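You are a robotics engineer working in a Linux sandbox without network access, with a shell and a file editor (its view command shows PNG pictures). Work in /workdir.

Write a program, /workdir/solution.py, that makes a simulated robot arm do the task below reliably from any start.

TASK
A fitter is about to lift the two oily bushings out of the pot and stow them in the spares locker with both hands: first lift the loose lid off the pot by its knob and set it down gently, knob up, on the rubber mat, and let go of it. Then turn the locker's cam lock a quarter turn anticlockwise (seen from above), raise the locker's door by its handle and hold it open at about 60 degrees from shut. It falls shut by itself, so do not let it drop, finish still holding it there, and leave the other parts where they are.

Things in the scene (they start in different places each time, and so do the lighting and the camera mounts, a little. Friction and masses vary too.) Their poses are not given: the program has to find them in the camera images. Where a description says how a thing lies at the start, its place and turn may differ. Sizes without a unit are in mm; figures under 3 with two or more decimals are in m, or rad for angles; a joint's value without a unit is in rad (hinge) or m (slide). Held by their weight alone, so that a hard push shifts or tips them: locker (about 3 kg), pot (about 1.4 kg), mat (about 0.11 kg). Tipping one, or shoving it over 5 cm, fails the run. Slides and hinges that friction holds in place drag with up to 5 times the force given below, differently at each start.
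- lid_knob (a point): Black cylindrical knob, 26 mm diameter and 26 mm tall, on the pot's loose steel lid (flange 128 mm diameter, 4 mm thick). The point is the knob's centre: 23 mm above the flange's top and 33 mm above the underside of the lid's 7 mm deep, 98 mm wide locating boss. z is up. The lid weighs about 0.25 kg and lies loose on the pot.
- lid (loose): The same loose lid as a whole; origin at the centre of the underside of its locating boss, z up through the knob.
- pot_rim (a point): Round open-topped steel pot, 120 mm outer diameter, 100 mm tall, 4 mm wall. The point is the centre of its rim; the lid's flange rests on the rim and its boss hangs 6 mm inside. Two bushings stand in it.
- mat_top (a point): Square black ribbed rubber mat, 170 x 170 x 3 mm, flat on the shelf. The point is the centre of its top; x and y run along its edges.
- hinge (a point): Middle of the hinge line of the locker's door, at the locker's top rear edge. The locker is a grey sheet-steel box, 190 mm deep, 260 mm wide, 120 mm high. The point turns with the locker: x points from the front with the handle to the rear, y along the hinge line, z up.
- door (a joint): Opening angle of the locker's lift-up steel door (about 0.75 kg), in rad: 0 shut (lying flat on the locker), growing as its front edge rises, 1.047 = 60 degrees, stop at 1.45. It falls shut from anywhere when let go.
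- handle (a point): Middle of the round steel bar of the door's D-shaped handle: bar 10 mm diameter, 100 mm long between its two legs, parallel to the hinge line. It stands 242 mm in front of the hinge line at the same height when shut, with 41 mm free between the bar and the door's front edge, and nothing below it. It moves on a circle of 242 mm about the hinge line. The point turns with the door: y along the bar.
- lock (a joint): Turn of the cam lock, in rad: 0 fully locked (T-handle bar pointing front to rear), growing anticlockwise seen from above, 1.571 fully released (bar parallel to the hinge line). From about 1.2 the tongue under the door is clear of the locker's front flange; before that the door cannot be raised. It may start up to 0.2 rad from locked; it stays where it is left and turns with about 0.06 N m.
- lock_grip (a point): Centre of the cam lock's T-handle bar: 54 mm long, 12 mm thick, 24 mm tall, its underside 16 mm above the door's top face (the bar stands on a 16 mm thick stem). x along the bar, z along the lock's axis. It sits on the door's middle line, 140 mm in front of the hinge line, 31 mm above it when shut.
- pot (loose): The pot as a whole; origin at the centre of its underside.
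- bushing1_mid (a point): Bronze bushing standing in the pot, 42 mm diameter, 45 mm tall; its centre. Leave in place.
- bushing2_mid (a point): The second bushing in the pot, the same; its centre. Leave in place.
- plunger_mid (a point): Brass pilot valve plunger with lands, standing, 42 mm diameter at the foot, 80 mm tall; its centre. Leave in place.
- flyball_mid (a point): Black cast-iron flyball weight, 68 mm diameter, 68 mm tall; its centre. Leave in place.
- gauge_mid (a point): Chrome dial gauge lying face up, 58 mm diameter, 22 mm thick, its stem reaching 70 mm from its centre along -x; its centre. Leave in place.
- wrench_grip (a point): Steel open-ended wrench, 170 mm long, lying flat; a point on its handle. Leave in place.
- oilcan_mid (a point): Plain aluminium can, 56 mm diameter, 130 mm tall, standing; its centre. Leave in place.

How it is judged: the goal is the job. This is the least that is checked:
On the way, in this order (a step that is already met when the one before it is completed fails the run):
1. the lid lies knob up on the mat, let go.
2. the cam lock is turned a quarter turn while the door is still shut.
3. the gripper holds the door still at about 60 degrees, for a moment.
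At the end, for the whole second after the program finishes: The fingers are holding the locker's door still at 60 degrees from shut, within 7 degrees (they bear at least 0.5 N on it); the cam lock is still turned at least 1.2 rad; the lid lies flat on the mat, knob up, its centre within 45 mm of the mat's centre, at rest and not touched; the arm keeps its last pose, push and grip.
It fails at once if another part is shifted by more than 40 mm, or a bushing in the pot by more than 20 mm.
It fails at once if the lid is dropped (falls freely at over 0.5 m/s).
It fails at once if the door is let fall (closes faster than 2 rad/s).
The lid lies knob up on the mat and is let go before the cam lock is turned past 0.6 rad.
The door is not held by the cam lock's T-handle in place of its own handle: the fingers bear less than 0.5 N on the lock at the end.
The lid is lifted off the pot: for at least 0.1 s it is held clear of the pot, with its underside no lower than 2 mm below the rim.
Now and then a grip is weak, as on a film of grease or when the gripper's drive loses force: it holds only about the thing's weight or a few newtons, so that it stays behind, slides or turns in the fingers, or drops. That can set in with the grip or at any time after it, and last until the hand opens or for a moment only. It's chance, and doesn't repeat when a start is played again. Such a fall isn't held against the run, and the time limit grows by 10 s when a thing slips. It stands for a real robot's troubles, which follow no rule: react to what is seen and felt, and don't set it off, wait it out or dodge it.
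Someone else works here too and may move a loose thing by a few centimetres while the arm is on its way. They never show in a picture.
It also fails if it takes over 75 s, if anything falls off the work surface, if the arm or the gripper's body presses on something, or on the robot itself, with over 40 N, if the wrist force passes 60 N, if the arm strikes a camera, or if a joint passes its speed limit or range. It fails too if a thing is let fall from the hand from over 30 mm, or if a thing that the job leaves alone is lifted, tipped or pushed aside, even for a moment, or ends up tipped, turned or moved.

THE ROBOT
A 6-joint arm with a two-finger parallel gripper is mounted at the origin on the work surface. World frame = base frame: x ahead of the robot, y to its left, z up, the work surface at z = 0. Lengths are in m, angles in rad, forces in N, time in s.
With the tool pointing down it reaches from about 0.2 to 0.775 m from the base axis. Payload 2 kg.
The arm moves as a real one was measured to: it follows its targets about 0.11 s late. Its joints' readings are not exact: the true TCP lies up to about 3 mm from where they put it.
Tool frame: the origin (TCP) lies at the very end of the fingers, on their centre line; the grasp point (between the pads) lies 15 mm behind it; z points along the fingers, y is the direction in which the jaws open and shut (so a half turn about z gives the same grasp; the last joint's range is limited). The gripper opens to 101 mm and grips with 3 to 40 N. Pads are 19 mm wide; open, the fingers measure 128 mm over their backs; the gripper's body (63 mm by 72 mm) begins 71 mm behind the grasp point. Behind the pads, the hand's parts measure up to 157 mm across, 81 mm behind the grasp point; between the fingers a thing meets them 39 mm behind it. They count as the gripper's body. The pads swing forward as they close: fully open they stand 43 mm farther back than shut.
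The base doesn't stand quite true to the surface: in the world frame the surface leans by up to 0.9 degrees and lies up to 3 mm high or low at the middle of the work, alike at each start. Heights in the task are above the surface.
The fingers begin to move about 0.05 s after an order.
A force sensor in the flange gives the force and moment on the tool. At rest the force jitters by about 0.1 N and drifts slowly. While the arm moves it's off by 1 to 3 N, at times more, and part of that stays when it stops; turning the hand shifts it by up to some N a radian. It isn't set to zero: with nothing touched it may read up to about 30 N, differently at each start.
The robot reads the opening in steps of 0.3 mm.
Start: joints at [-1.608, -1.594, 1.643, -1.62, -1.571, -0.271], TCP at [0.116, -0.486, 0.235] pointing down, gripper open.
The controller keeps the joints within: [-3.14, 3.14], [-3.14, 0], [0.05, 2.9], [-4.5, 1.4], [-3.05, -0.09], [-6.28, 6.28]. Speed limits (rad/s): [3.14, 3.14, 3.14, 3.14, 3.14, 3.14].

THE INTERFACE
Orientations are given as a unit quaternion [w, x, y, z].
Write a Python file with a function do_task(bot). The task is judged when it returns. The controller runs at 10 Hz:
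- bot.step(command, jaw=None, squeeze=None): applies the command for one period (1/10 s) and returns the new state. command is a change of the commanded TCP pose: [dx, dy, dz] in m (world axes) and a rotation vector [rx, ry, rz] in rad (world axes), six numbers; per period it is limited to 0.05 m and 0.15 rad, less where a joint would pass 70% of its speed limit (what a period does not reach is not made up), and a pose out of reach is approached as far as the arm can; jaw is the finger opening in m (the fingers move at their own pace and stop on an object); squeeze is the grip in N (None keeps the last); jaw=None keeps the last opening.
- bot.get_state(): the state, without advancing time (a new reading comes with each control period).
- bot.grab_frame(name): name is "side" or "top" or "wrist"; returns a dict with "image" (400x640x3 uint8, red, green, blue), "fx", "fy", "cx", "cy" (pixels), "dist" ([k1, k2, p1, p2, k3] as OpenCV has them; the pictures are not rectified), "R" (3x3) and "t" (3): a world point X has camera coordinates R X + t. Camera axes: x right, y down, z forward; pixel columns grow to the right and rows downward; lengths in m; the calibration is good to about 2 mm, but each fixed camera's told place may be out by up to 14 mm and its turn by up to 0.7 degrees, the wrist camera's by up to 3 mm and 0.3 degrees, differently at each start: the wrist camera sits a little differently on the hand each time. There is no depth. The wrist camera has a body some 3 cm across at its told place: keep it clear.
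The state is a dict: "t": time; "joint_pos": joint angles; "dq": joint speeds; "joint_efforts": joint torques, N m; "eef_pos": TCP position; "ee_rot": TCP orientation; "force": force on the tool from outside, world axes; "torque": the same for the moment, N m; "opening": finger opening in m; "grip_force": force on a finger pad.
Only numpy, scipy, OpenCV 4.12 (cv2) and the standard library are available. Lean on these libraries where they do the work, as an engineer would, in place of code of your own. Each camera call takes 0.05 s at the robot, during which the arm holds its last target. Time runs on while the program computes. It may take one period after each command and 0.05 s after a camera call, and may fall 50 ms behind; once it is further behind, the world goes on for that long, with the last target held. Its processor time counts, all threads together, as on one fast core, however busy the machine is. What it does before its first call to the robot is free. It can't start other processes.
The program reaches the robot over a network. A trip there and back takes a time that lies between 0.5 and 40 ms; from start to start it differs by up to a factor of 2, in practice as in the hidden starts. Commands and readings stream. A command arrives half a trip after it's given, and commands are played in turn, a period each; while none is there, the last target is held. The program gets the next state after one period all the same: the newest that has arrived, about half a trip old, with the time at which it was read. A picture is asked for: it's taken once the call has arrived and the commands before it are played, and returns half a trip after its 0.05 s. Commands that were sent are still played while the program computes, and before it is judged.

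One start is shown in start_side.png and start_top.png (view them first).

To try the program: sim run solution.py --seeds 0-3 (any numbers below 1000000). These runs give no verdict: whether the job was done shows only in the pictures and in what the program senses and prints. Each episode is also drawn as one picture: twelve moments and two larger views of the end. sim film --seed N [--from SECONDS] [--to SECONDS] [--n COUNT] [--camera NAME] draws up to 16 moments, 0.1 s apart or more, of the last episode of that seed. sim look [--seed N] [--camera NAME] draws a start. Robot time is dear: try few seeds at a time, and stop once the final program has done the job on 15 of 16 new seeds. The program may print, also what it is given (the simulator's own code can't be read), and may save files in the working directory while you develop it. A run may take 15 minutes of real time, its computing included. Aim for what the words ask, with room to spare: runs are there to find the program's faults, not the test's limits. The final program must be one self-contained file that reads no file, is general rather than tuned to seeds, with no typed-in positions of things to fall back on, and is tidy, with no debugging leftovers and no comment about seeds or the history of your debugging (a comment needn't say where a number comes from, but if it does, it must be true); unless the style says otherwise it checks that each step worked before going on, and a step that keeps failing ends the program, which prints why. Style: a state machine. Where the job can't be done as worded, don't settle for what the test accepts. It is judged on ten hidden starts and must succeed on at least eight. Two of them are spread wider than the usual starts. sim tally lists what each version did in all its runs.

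View /workdir/start_side.png

View /workdir/start_top.png

```bash
cd /workdir; ls -la; sim --help; sim run --help; sim look --help; sim film --help; nproc; python3 -c "import cv2, scipy, numpy; print(cv2.__version__, scipy.__version__, numpy.__version__)"; python3 -c "import matplotlib"
```

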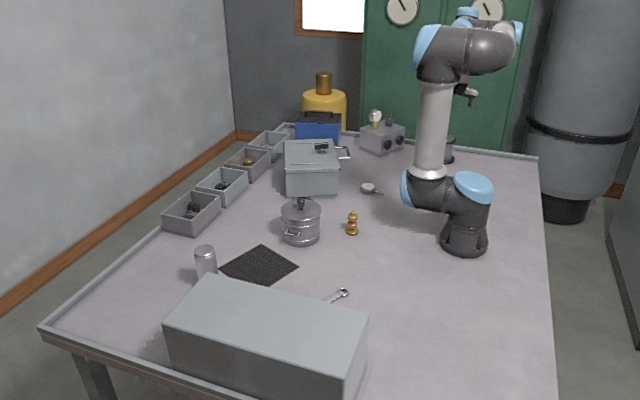

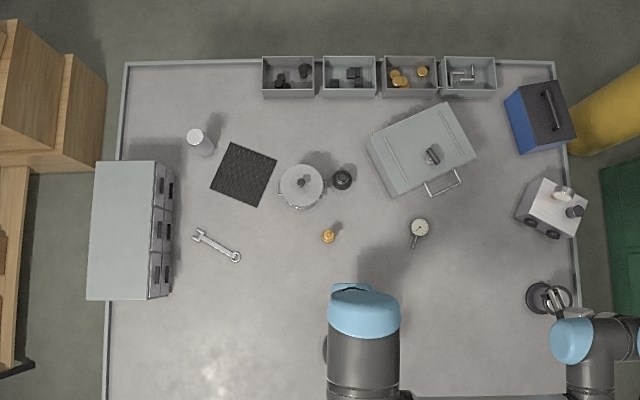

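```text
total 660
drwxr-xr-x  3 agent agent   4096 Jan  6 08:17 .
drwxr-xr-x 23 root  root    4096 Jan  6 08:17 ..
drwxr-xr-x  2 agent agent   4096 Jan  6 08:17 pics
-rw-r--r--  1 agent agent 331614 Jan  1  1970 start_side.png
-rw-r--r--  1 agent agent 331612 Jan  1  1970 start_top.png
usage: sim [-h] {run,look,film,tally} ...

positional arguments:
  {run,look,film,tally}

options:
  -h, --help            show this help message and exit
usage: sim run [-h] [--seeds SEEDS] [--film] program

positional arguments:
  program

options:
  -h, --help     show this help message and exit
  --seeds SEEDS
  --film
usage: sim look [-h] [--seed SEED] [--camera CAMERA]

options:
  -h, --help       show this help message and exit
  --seed SEED
  --camera CAMERA
usage: sim film [-h] [--seed SEED] [--from START] [--to STOP] [--n N]
                [--camera CAMERA]

options:
  -h, --help       show this help message and exit
  --seed SEED
  --from START
  --to STOP
  --n N
  --camera CAMERA
4
4.12.0 1.16.1 2.3.5
Traceback (most recent call last):
  File "<string>", line 1, in <module>
    import matplotlib
ModuleNotFoundError: No module named 'matplotlib'
```

```bash
cd /workdir; ls pics; for s in 0 1 2 3 4 5 6 7; do sim look --seed $s --camera top; done; sim look --seed 0 --camera wrist; sim look --seed 0; ls pics; sim tally
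```

```text
picture: /workdir/pics/look_1.png
picture: /workdir/pics/look_2.png
picture: /workdir/pics/look_3.png
picture: /workdir/pics/look_4.png
picture: /workdir/pics/look_5.png
picture: /workdir/pics/look_6.png
picture: /workdir/pics/look_7.png
picture: /workdir/pics/look_8.png
picture: /workdir/pics/look_9.png
picture: /workdir/pics/look_10.png
look_1.png
look_10.png
look_2.png
look_3.png
look_4.png
look_5.png
look_6.png
look_7.png
look_8.png
look_9.png
no runs yet
```

```bash
cd /workdir; python3 -c "
import cv2,numpy as np
im=[cv2.imread(f'pics/look_{i}.png') for i in range(1,11)]
print([i.shape for i in im])
cv2.imwrite('m.png',np.vstack([np.hstack(im[i:i+2]) for i in range(0,8,2)]))
"
```

View /workdir/m.png

View /workdir/pics/look_9.png

```text
[(400, 640, 3), (400, 640, 3), (400, 640, 3), (400, 640, 3), (400, 640, 3), (400, 640, 3), (400, 640, 3), (400, 640, 3), (400, 640, 3), (400, 640, 3)]
```

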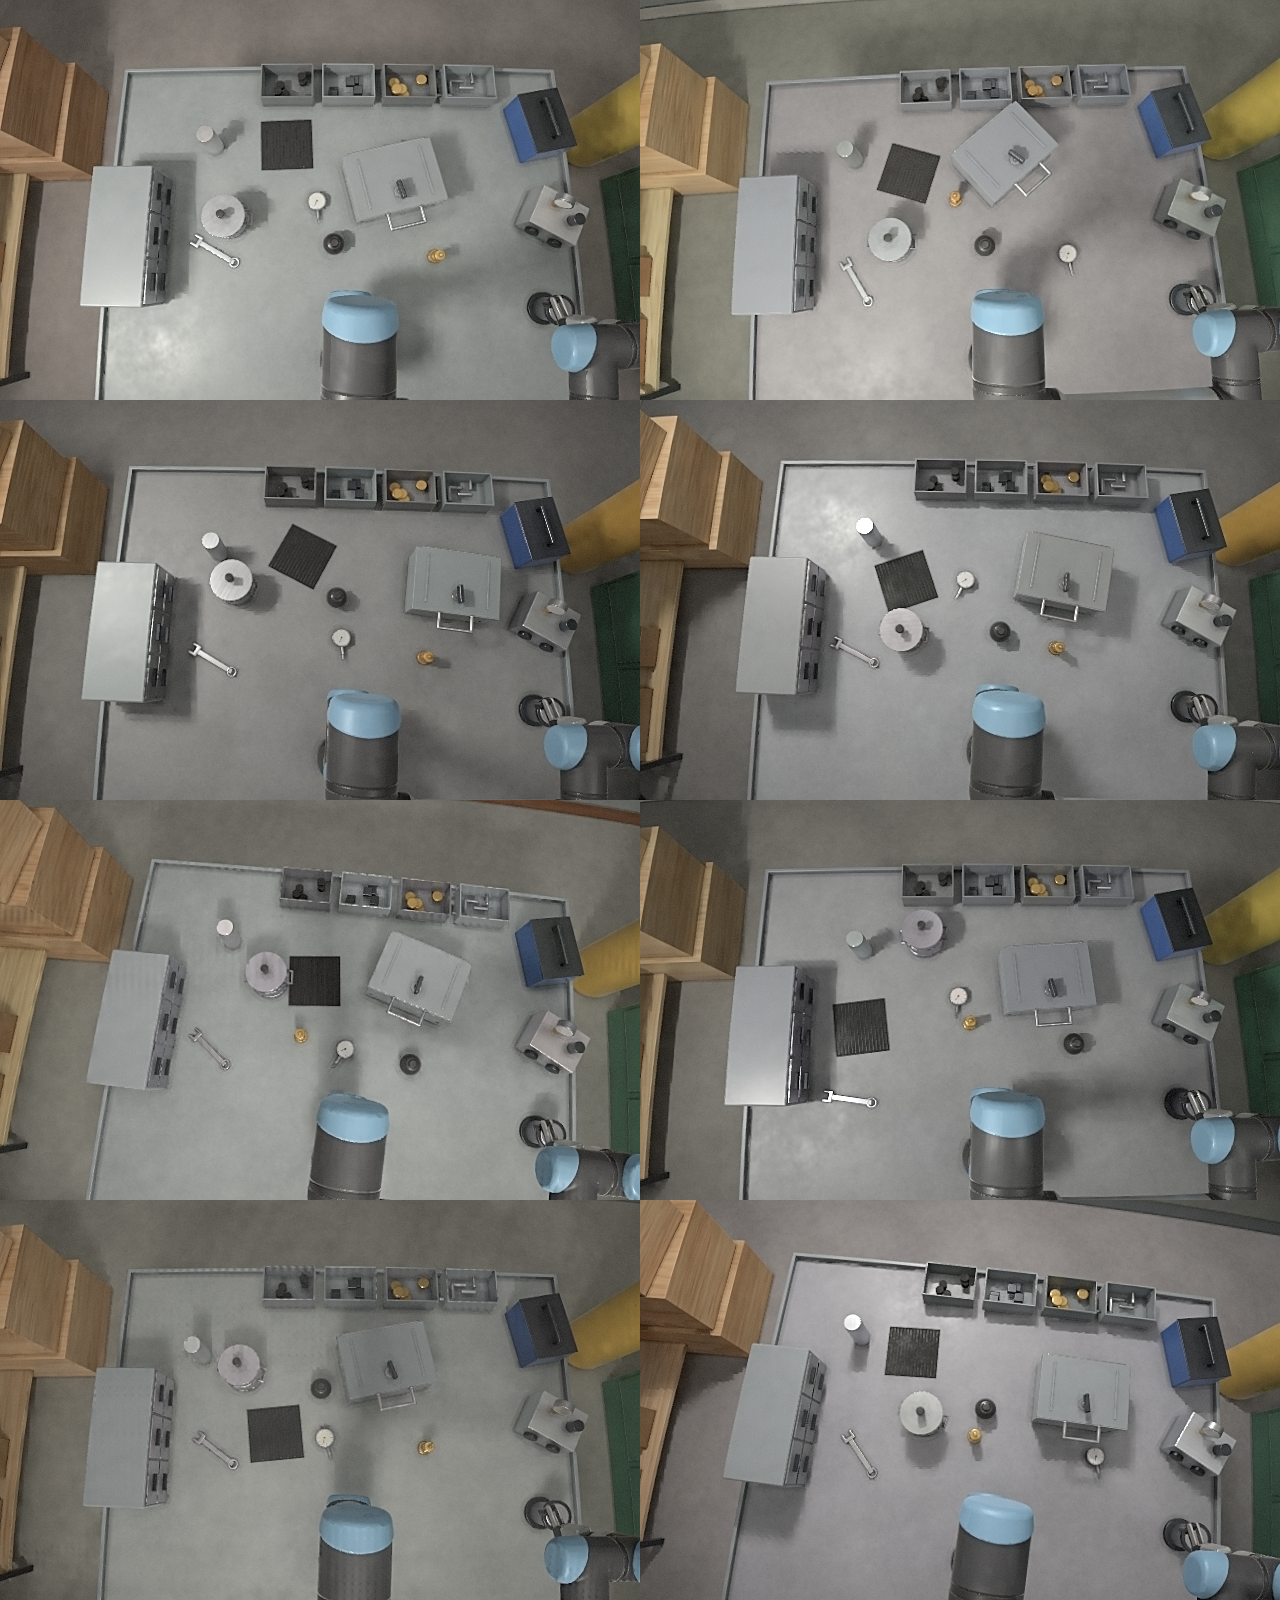

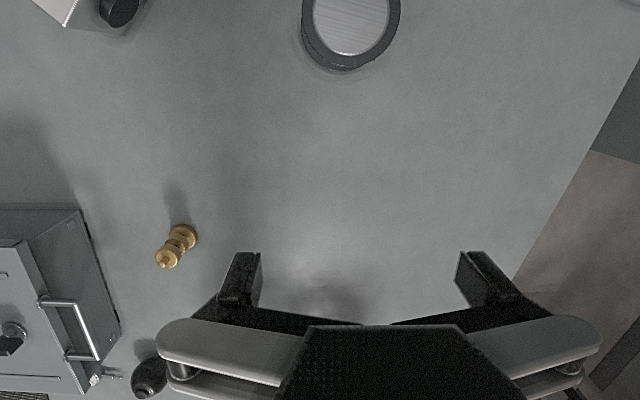

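```bash
cd /workdir; mkdir -p data; cat > probe0.py <<'E'
import numpy as np, pickle, time
from scipy.spatial.transform import Rotation as Ro
def do_task(bot):
    np.set_printoptions(precision=4,suppress=True)
    s=bot.get_state(); print(s)
    out=[]
    for n in ('top','side','wrist'):
        f=bot.grab_frame(n); out.append((n,f,s)); print(n,{k:v for k,v in f.items() if k!='image'}, -np.array(f['R']).T@f['t'])
    q=s['ee_rot'];R=Ro.from_quat(q,scalar_first=True).as_matrix()
    print(R); Rc=np.array(f['R'])
    print('cam in tool',R.T@Rc.T, R.T@(-Rc.T@f['t']-s['eef_pos']))
    for j in (0.08,0.06,0.04,0.026,0.012,0.0):
        for i in range(7):
            s=bot.step(np.zeros(6),jaw=j); print(round(s['t'],2),round(s['opening'],4),end='; ')
        print()
        out.append(('wrist',bot.grab_frame('wrist'),s))
    pickle.dump(out,open('data/p0.pkl','wb'))
E
sim run probe0.py --seeds 0
```

```text
seed 0: ran (6.02 s)
  peaks (forces smoothed over 0.04 s; joint_speed as a share of its limit): {'wrist_N': 0.3, 'joint_speed': 0.0}
  printed:
    {'t': 0.0, 'joint_pos': array([-1.6083, -1.5939,  1.6434, -1.6203, -1.5708, -0.2714]), 'dq': array([ 0.0005, -0.0002, -0.0007, -0.0001, -0.0007,  0.    ]), 'joint_efforts': array([ -0.205 , -20.7409, -22.5357,  -2.4462,   0.0005,   0.0123]), 'eef_pos': array([ 0.1158, -0.4864,  0.235 ]), 'ee_rot': array([-0.    ,  0.7848, -0.6198, -0.    ]), 'force': array([  4.0278,   7.6291, -12.7716]), 'torque': array([ 0.2635, -0.0133,  0.0765]), 'grip_force': 0.0, 'opening': 0.10086099999999999}
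    top {'fx': 392.8027606199283, 'fy': 392.8027606199283, 'cx': 320.82131862796933, 'cy': 201.73399128076704, 'dist': array([-0.0792,  0.    ,  0.    ,  0.    ,  0.    ]), 'R': array([[-0.013 , -0.9998, -0.0125],
           [-0.9812,  0.0151, -0.1923],
           [ 0.1925,  0.0098, -0.9813]]), 't': array([0.0768, 0.4788, 1.1607])} [0.2474 0.0582 1.2319]
    side {'fx': 461.46312515661714, 'fy': 461.46312515661714, 'cx': 317.2845833099023, 'cy': 199.4776249276905, 'dist': array([-0.0399,  0.    ,  0.    ,  0.    ,  0.    ]), 'R': array([[-0.9303, -0.3665,  0.0147],
           [-0.1942,  0.4579, -0.8675],
           [ 0.3112, -0.8099, -0.4971]]), 't': array([0.4568, 0.1368, 1.4298])} [0.0065 1.2628 0.8227]
    wrist {'fx': 303.84358986456135, 'fy': 303.84358986456135, 'cx': 315.9682074300888, 'cy': 200.68988500075108, 'dist': array([-0.0373,  0.    ,  0.    ,  0.    ,  0.    ]), 'R': array([[-0.9729, -0.231 , -0.0005],
           [-0.2109,  0.8873,  0.4102],
           [-0.0943,  0.3992, -0.912 ]]), 't': array([0.0229, 0.374 , 0.6176])} [ 0.1594 -0.5731  0.4099]
    [[ 0.2317 -0.9728 -0.    ]
     [-0.9728 -0.2317  0.    ]
     [-0.     -0.     -1.    ]]
    cam in tool [[-0.0007 -0.912  -0.4102]
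     [ 1.     -0.0005 -0.0007]
     [ 0.0005 -0.4102  0.912 ]] [ 0.0945 -0.0223 -0.1749]
    0.28 0.0985; 0.38 0.091; 0.47 0.0806; 0.57 0.0801; 0.68 0.0801; 0.78 0.0801; 0.88 0.0801; 
    1.03 0.076; 1.13 0.0633; 1.23 0.0601; 1.33 0.0601; 1.43 0.0601; 1.53 0.0601; 1.63 0.0601; 
    1.79 0.0561; 1.89 0.0433; 1.99 0.0399; 2.09 0.0399; 2.19 0.0399; 2.29 0.0399; 2.39 0.0399; 
    2.55 0.0358; 2.65 0.026; 2.75 0.026; 2.85 0.026; 2.95 0.026; 3.05 0.026; 3.15 0.026; 
    3.31 0.022; 3.41 0.0121; 3.51 0.0121; 3.61 0.0121; 3.71 0.0121; 3.81 0.0121; 3.91 0.0121; 
    4.07 0.0081; 4.17 0.0; 4.27 -0.0; 4.37 -0.0; 4.47 -0.0; 4.57 -0.0; 4.67 -0.0; 
seed 0 drawn, picture: /workdir/pics/film_1_0.png
1 run
```

```bash
cd /workdir; python3 -c "
import pickle,cv2,numpy as np
o=pickle.load(open('data/p0.pkl','rb'))
im=[f['image'][150:,:,::-1] for n,f,s in o if n=='wrist']
im.append(im[0])
m=np.vstack([np.hstack(im[i:i+2]) for i in range(0,8,2)])
m=(255*(m/255.)**0.6).astype(np.uint8)
cv2.imwrite('m.png',m)
"
```

View /workdir/m.png

View /workdir/pics/film_1_0.png

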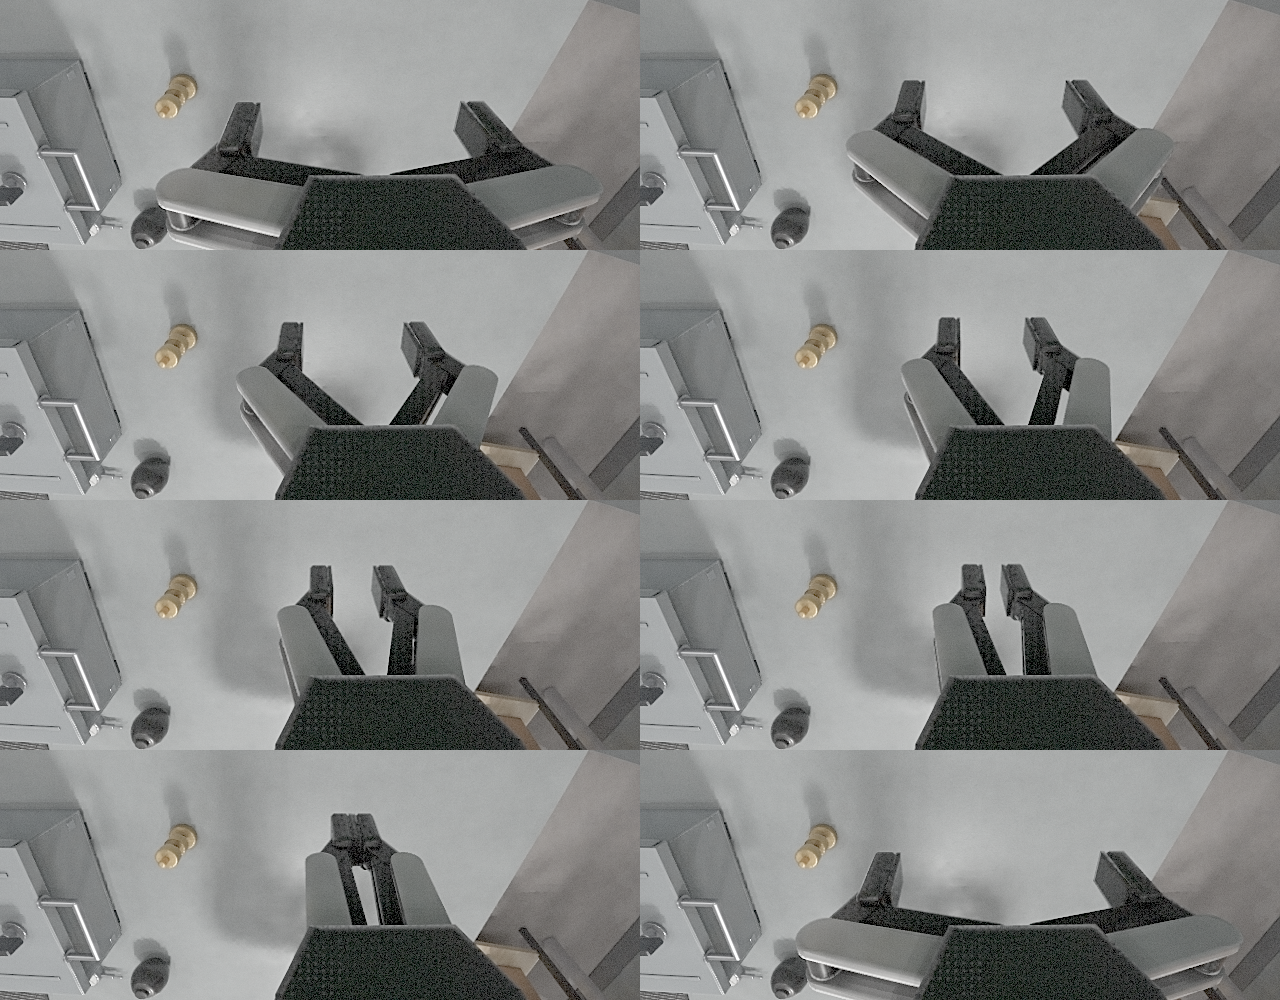

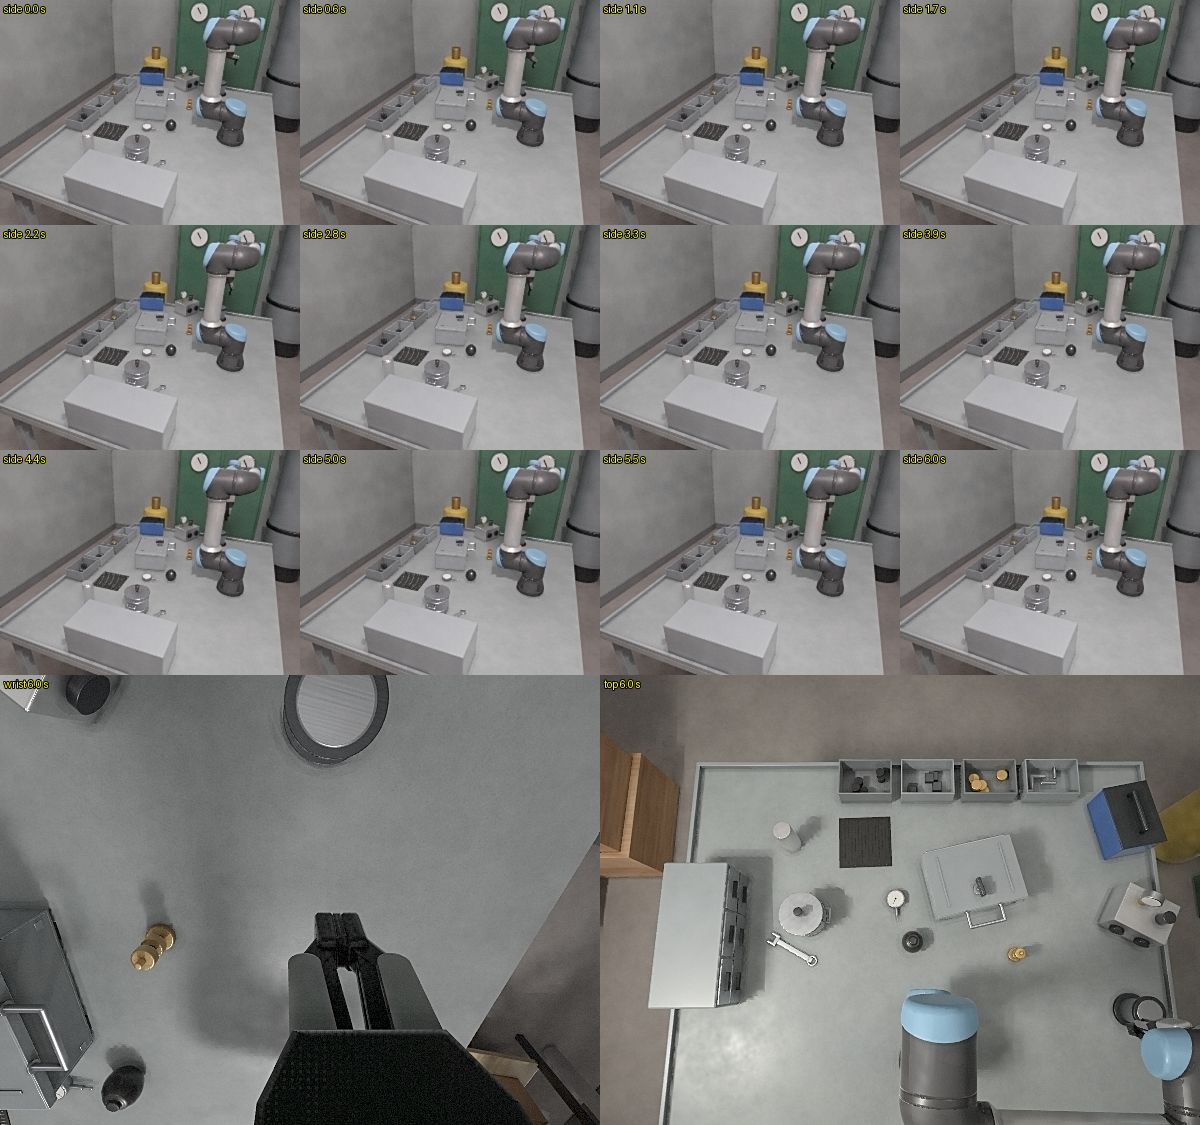

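```bash
cd /workdir; cat > t1.py <<'E'
import pickle,cv2,numpy as np
np.set_printoptions(precision=4,suppress=True)
o=pickle.load(open('data/p0.pkl','rb'))
def fk(q):
    d=[.1625,0,0,.1333,.0997,.0996];a=[0,-.425,-.3922,0,0,0];al=[np.pi/2,0,0,np.pi/2,-np.pi/2,0]
    T=np.diag([-1.,-1,1,1])
    for i in range(6):
        c,s,ca,sa=np.cos(q[i]),np.sin(q[i]),np.cos(al[i]),np.sin(al[i])
        T=T@np.array([[c,-s*ca,s*sa,a[i]*c],[s,c*ca,-c*sa,a[i]*s],[0,sa,ca,d[i]],[0,0,0,1]])
    return T
s=o[0][2];T=fk(s['joint_pos']);print(T,s['eef_pos'],T[:3,:3].T@(s['eef_pos']-T[:3,3]))
f=o[0][1]
def ortho(f,z,res=.001):
    xs=np.arange(.85,.2,-res);ys=np.arange(.55,-.55,-res)
    Y,X=np.meshgrid(ys,xs);P=np.stack([X,Y,0*X+z],-1)@f['R'].T+f['t']
    x=P[...,0]/P[...,2];y=P[...,1]/P[...,2];k=1+f['dist'][0]*(x*x+y*y)
    return cv2.remap(f['image'],(f['fx']*x*k+f['cx']).astype('f4'),(f['fy']*y*k+f['cy']).astype('f4'),cv2.INTER_CUBIC)
cv2.imwrite('m.png',ortho(f,.123)[...,::-1])
E
python3 t1.py
```

View /workdir/m.png

```text
[[-0.9728 -0.2317 -0.      0.1151]
 [-0.2317  0.9728  0.     -0.4863]
 [-0.      0.     -1.      0.4684]
 [ 0.      0.      0.      1.    ]] [ 0.1158 -0.4864  0.235 ] [-0.0006 -0.0003  0.2334]
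```

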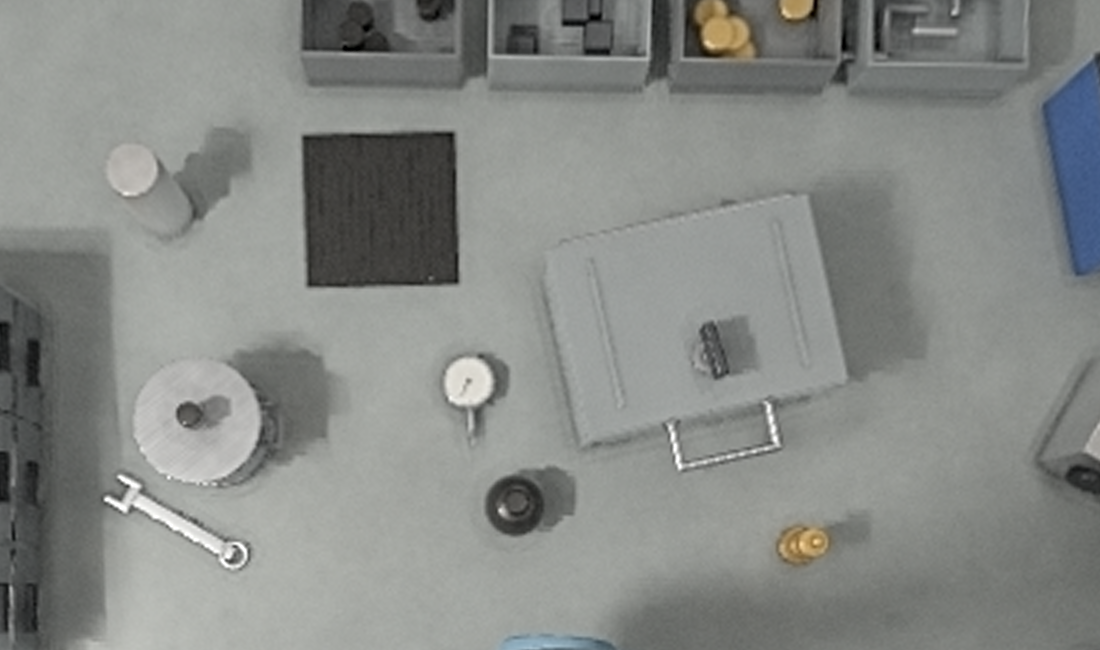

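```bash
cd /workdir; cat > probe1.py <<'E'
import numpy as np, pickle
from scipy.spatial.transform import Rotation as Ro
def down(yaw): return Ro.from_euler('z',yaw)*Ro.from_euler('x',np.pi)
def do_task(bot):
    np.set_printoptions(precision=4,suppress=True)
    s=bot.get_state(); p=s['eef_pos'].copy(); R=Ro.from_quat(s['ee_rot'],scalar_first=True)
    out=[];log=[]
    def go(p1,R1,jaw=None,v=.35):
        nonlocal p,R
        p1=np.array(p1);rv=(R1*R.inv()).as_rotvec()
        n=int(np.ceil(max(np.linalg.norm(p1-p)/v,np.linalg.norm(rv)/.9,.3)*15))
        u=np.linspace(0,1,n+1);u=np.diff(u*u*(3-2*u))
        for d in list(u)+[0]*5:
            s=bot.step(np.r_[(p1-p)*d,rv*d],jaw=jaw);log.append(s)
        p,R=p1,R1
        f=bot.grab_frame('wrist');out.append(('wrist',f,s))
        Rt=Ro.from_quat(s['ee_rot'],scalar_first=True).as_matrix()
        print(round(s['t'],1),s['eef_pos']-p,Rt.T@(-f['R'].T@f['t']-s['eef_pos']),s['force'],[np.round(l['eef_pos']-p,4)[1] for l in log[-6:]])
    a=.23;ex=np.array([np.cos(a),np.sin(a),0]);L=np.array([.5,-.162,0])
    Z=np.array([0,0,1.])
    go(L-.05*ex+.30*Z,down(a))
    go(L+.19*Z,down(a),.06)
    go(L+.22*Z-.04*ex,down(a+np.pi/2),.1)
    go(L+.17*Z-.13*ex,Ro.from_rotvec(-.5*np.cross(Z,ex))*down(a+np.pi/2),.035)
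    go([.45,.3,.28],down(.5),.1)
    go([.43,.353,.17],down(.5),.06)
    go([.66,.18,.2],down(.2),.1)
    pickle.dump((out,log),open('data/p1.pkl','wb'))
E
sim run probe1.py --seeds 0;  python3 -c "
import pickle,cv2,numpy as np
o,l=pickle.load(open('data/p1.pkl','rb'))
im=[f['image'][:,:,::-1] for n,f,s in o if n=='wrist']
im.append(im[0])
m=np.vstack([np.hstack(im[i:i+2]) for i in range(0,8,2)])
cv2.imwrite('m.png',m)
"
```

View /workdir/m.png

```text
seed 0: ran (16.41 s)
  peaks (forces smoothed over 0.04 s; joint_speed as a share of its limit): {'wrist_N': 1.49, 'joint_speed': 0.65}
  printed:
    3.2 [-0. -0.  0.] [ 0.0945 -0.0223 -0.1749] [ -2.778    2.971  -12.8482] [np.float64(-0.002), np.float64(-0.0004), np.float64(-0.0001), np.float64(-0.0), np.float64(-0.0), np.float64(-0.0)]
    4.4 [-0.     -0.0001 -0.    ] [ 0.0945 -0.0224 -0.1749] [ -2.5985   3.638  -12.7403] [np.float64(-0.0012), np.float64(-0.0001), np.float64(0.0), np.float64(0.0), np.float64(-0.0), np.float64(-0.0001)]
    7.6 [0. 0. 0.] [ 0.0944 -0.0223 -0.1749] [  2.1572  -3.1248 -12.9451] [np.float64(0.0), np.float64(-0.0), np.float64(-0.0), np.float64(-0.0), np.float64(-0.0), np.float64(0.0)]
    9.1 [ 0. -0. -0.] [ 0.0945 -0.0223 -0.1749] [  2.638   -3.1204 -13.7148] [np.float64(0.0011), np.float64(0.0001), np.float64(-0.0001), np.float64(-0.0001), np.float64(-0.0), np.float64(-0.0)]
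    12.0 [ 0.  0. -0.] [ 0.0944 -0.0223 -0.1749] [ -2.4455   1.3718 -12.91  ] [np.float64(-0.004), np.float64(-0.0008), np.float64(-0.0001), np.float64(-0.0), np.float64(0.0), np.float64(0.0)]
    13.2 [ 0. -0. -0.] [ 0.0945 -0.0223 -0.1749] [ -2.4453   1.55   -12.6353] [np.float64(-0.0058), np.float64(-0.0012), np.float64(-0.0002), np.float64(-0.0), np.float64(-0.0), np.float64(-0.0)]
    15.1 [-0. -0. -0.] [ 0.0945 -0.0223 -0.1749] [ -2.6281   3.5511 -12.8373] [np.float64(0.0044), np.float64(0.0007), np.float64(-0.0), np.float64(-0.0), np.float64(-0.0), np.float64(-0.0)]
seed 0 drawn, picture: /workdir/pics/film_2_0.png
1 run
```

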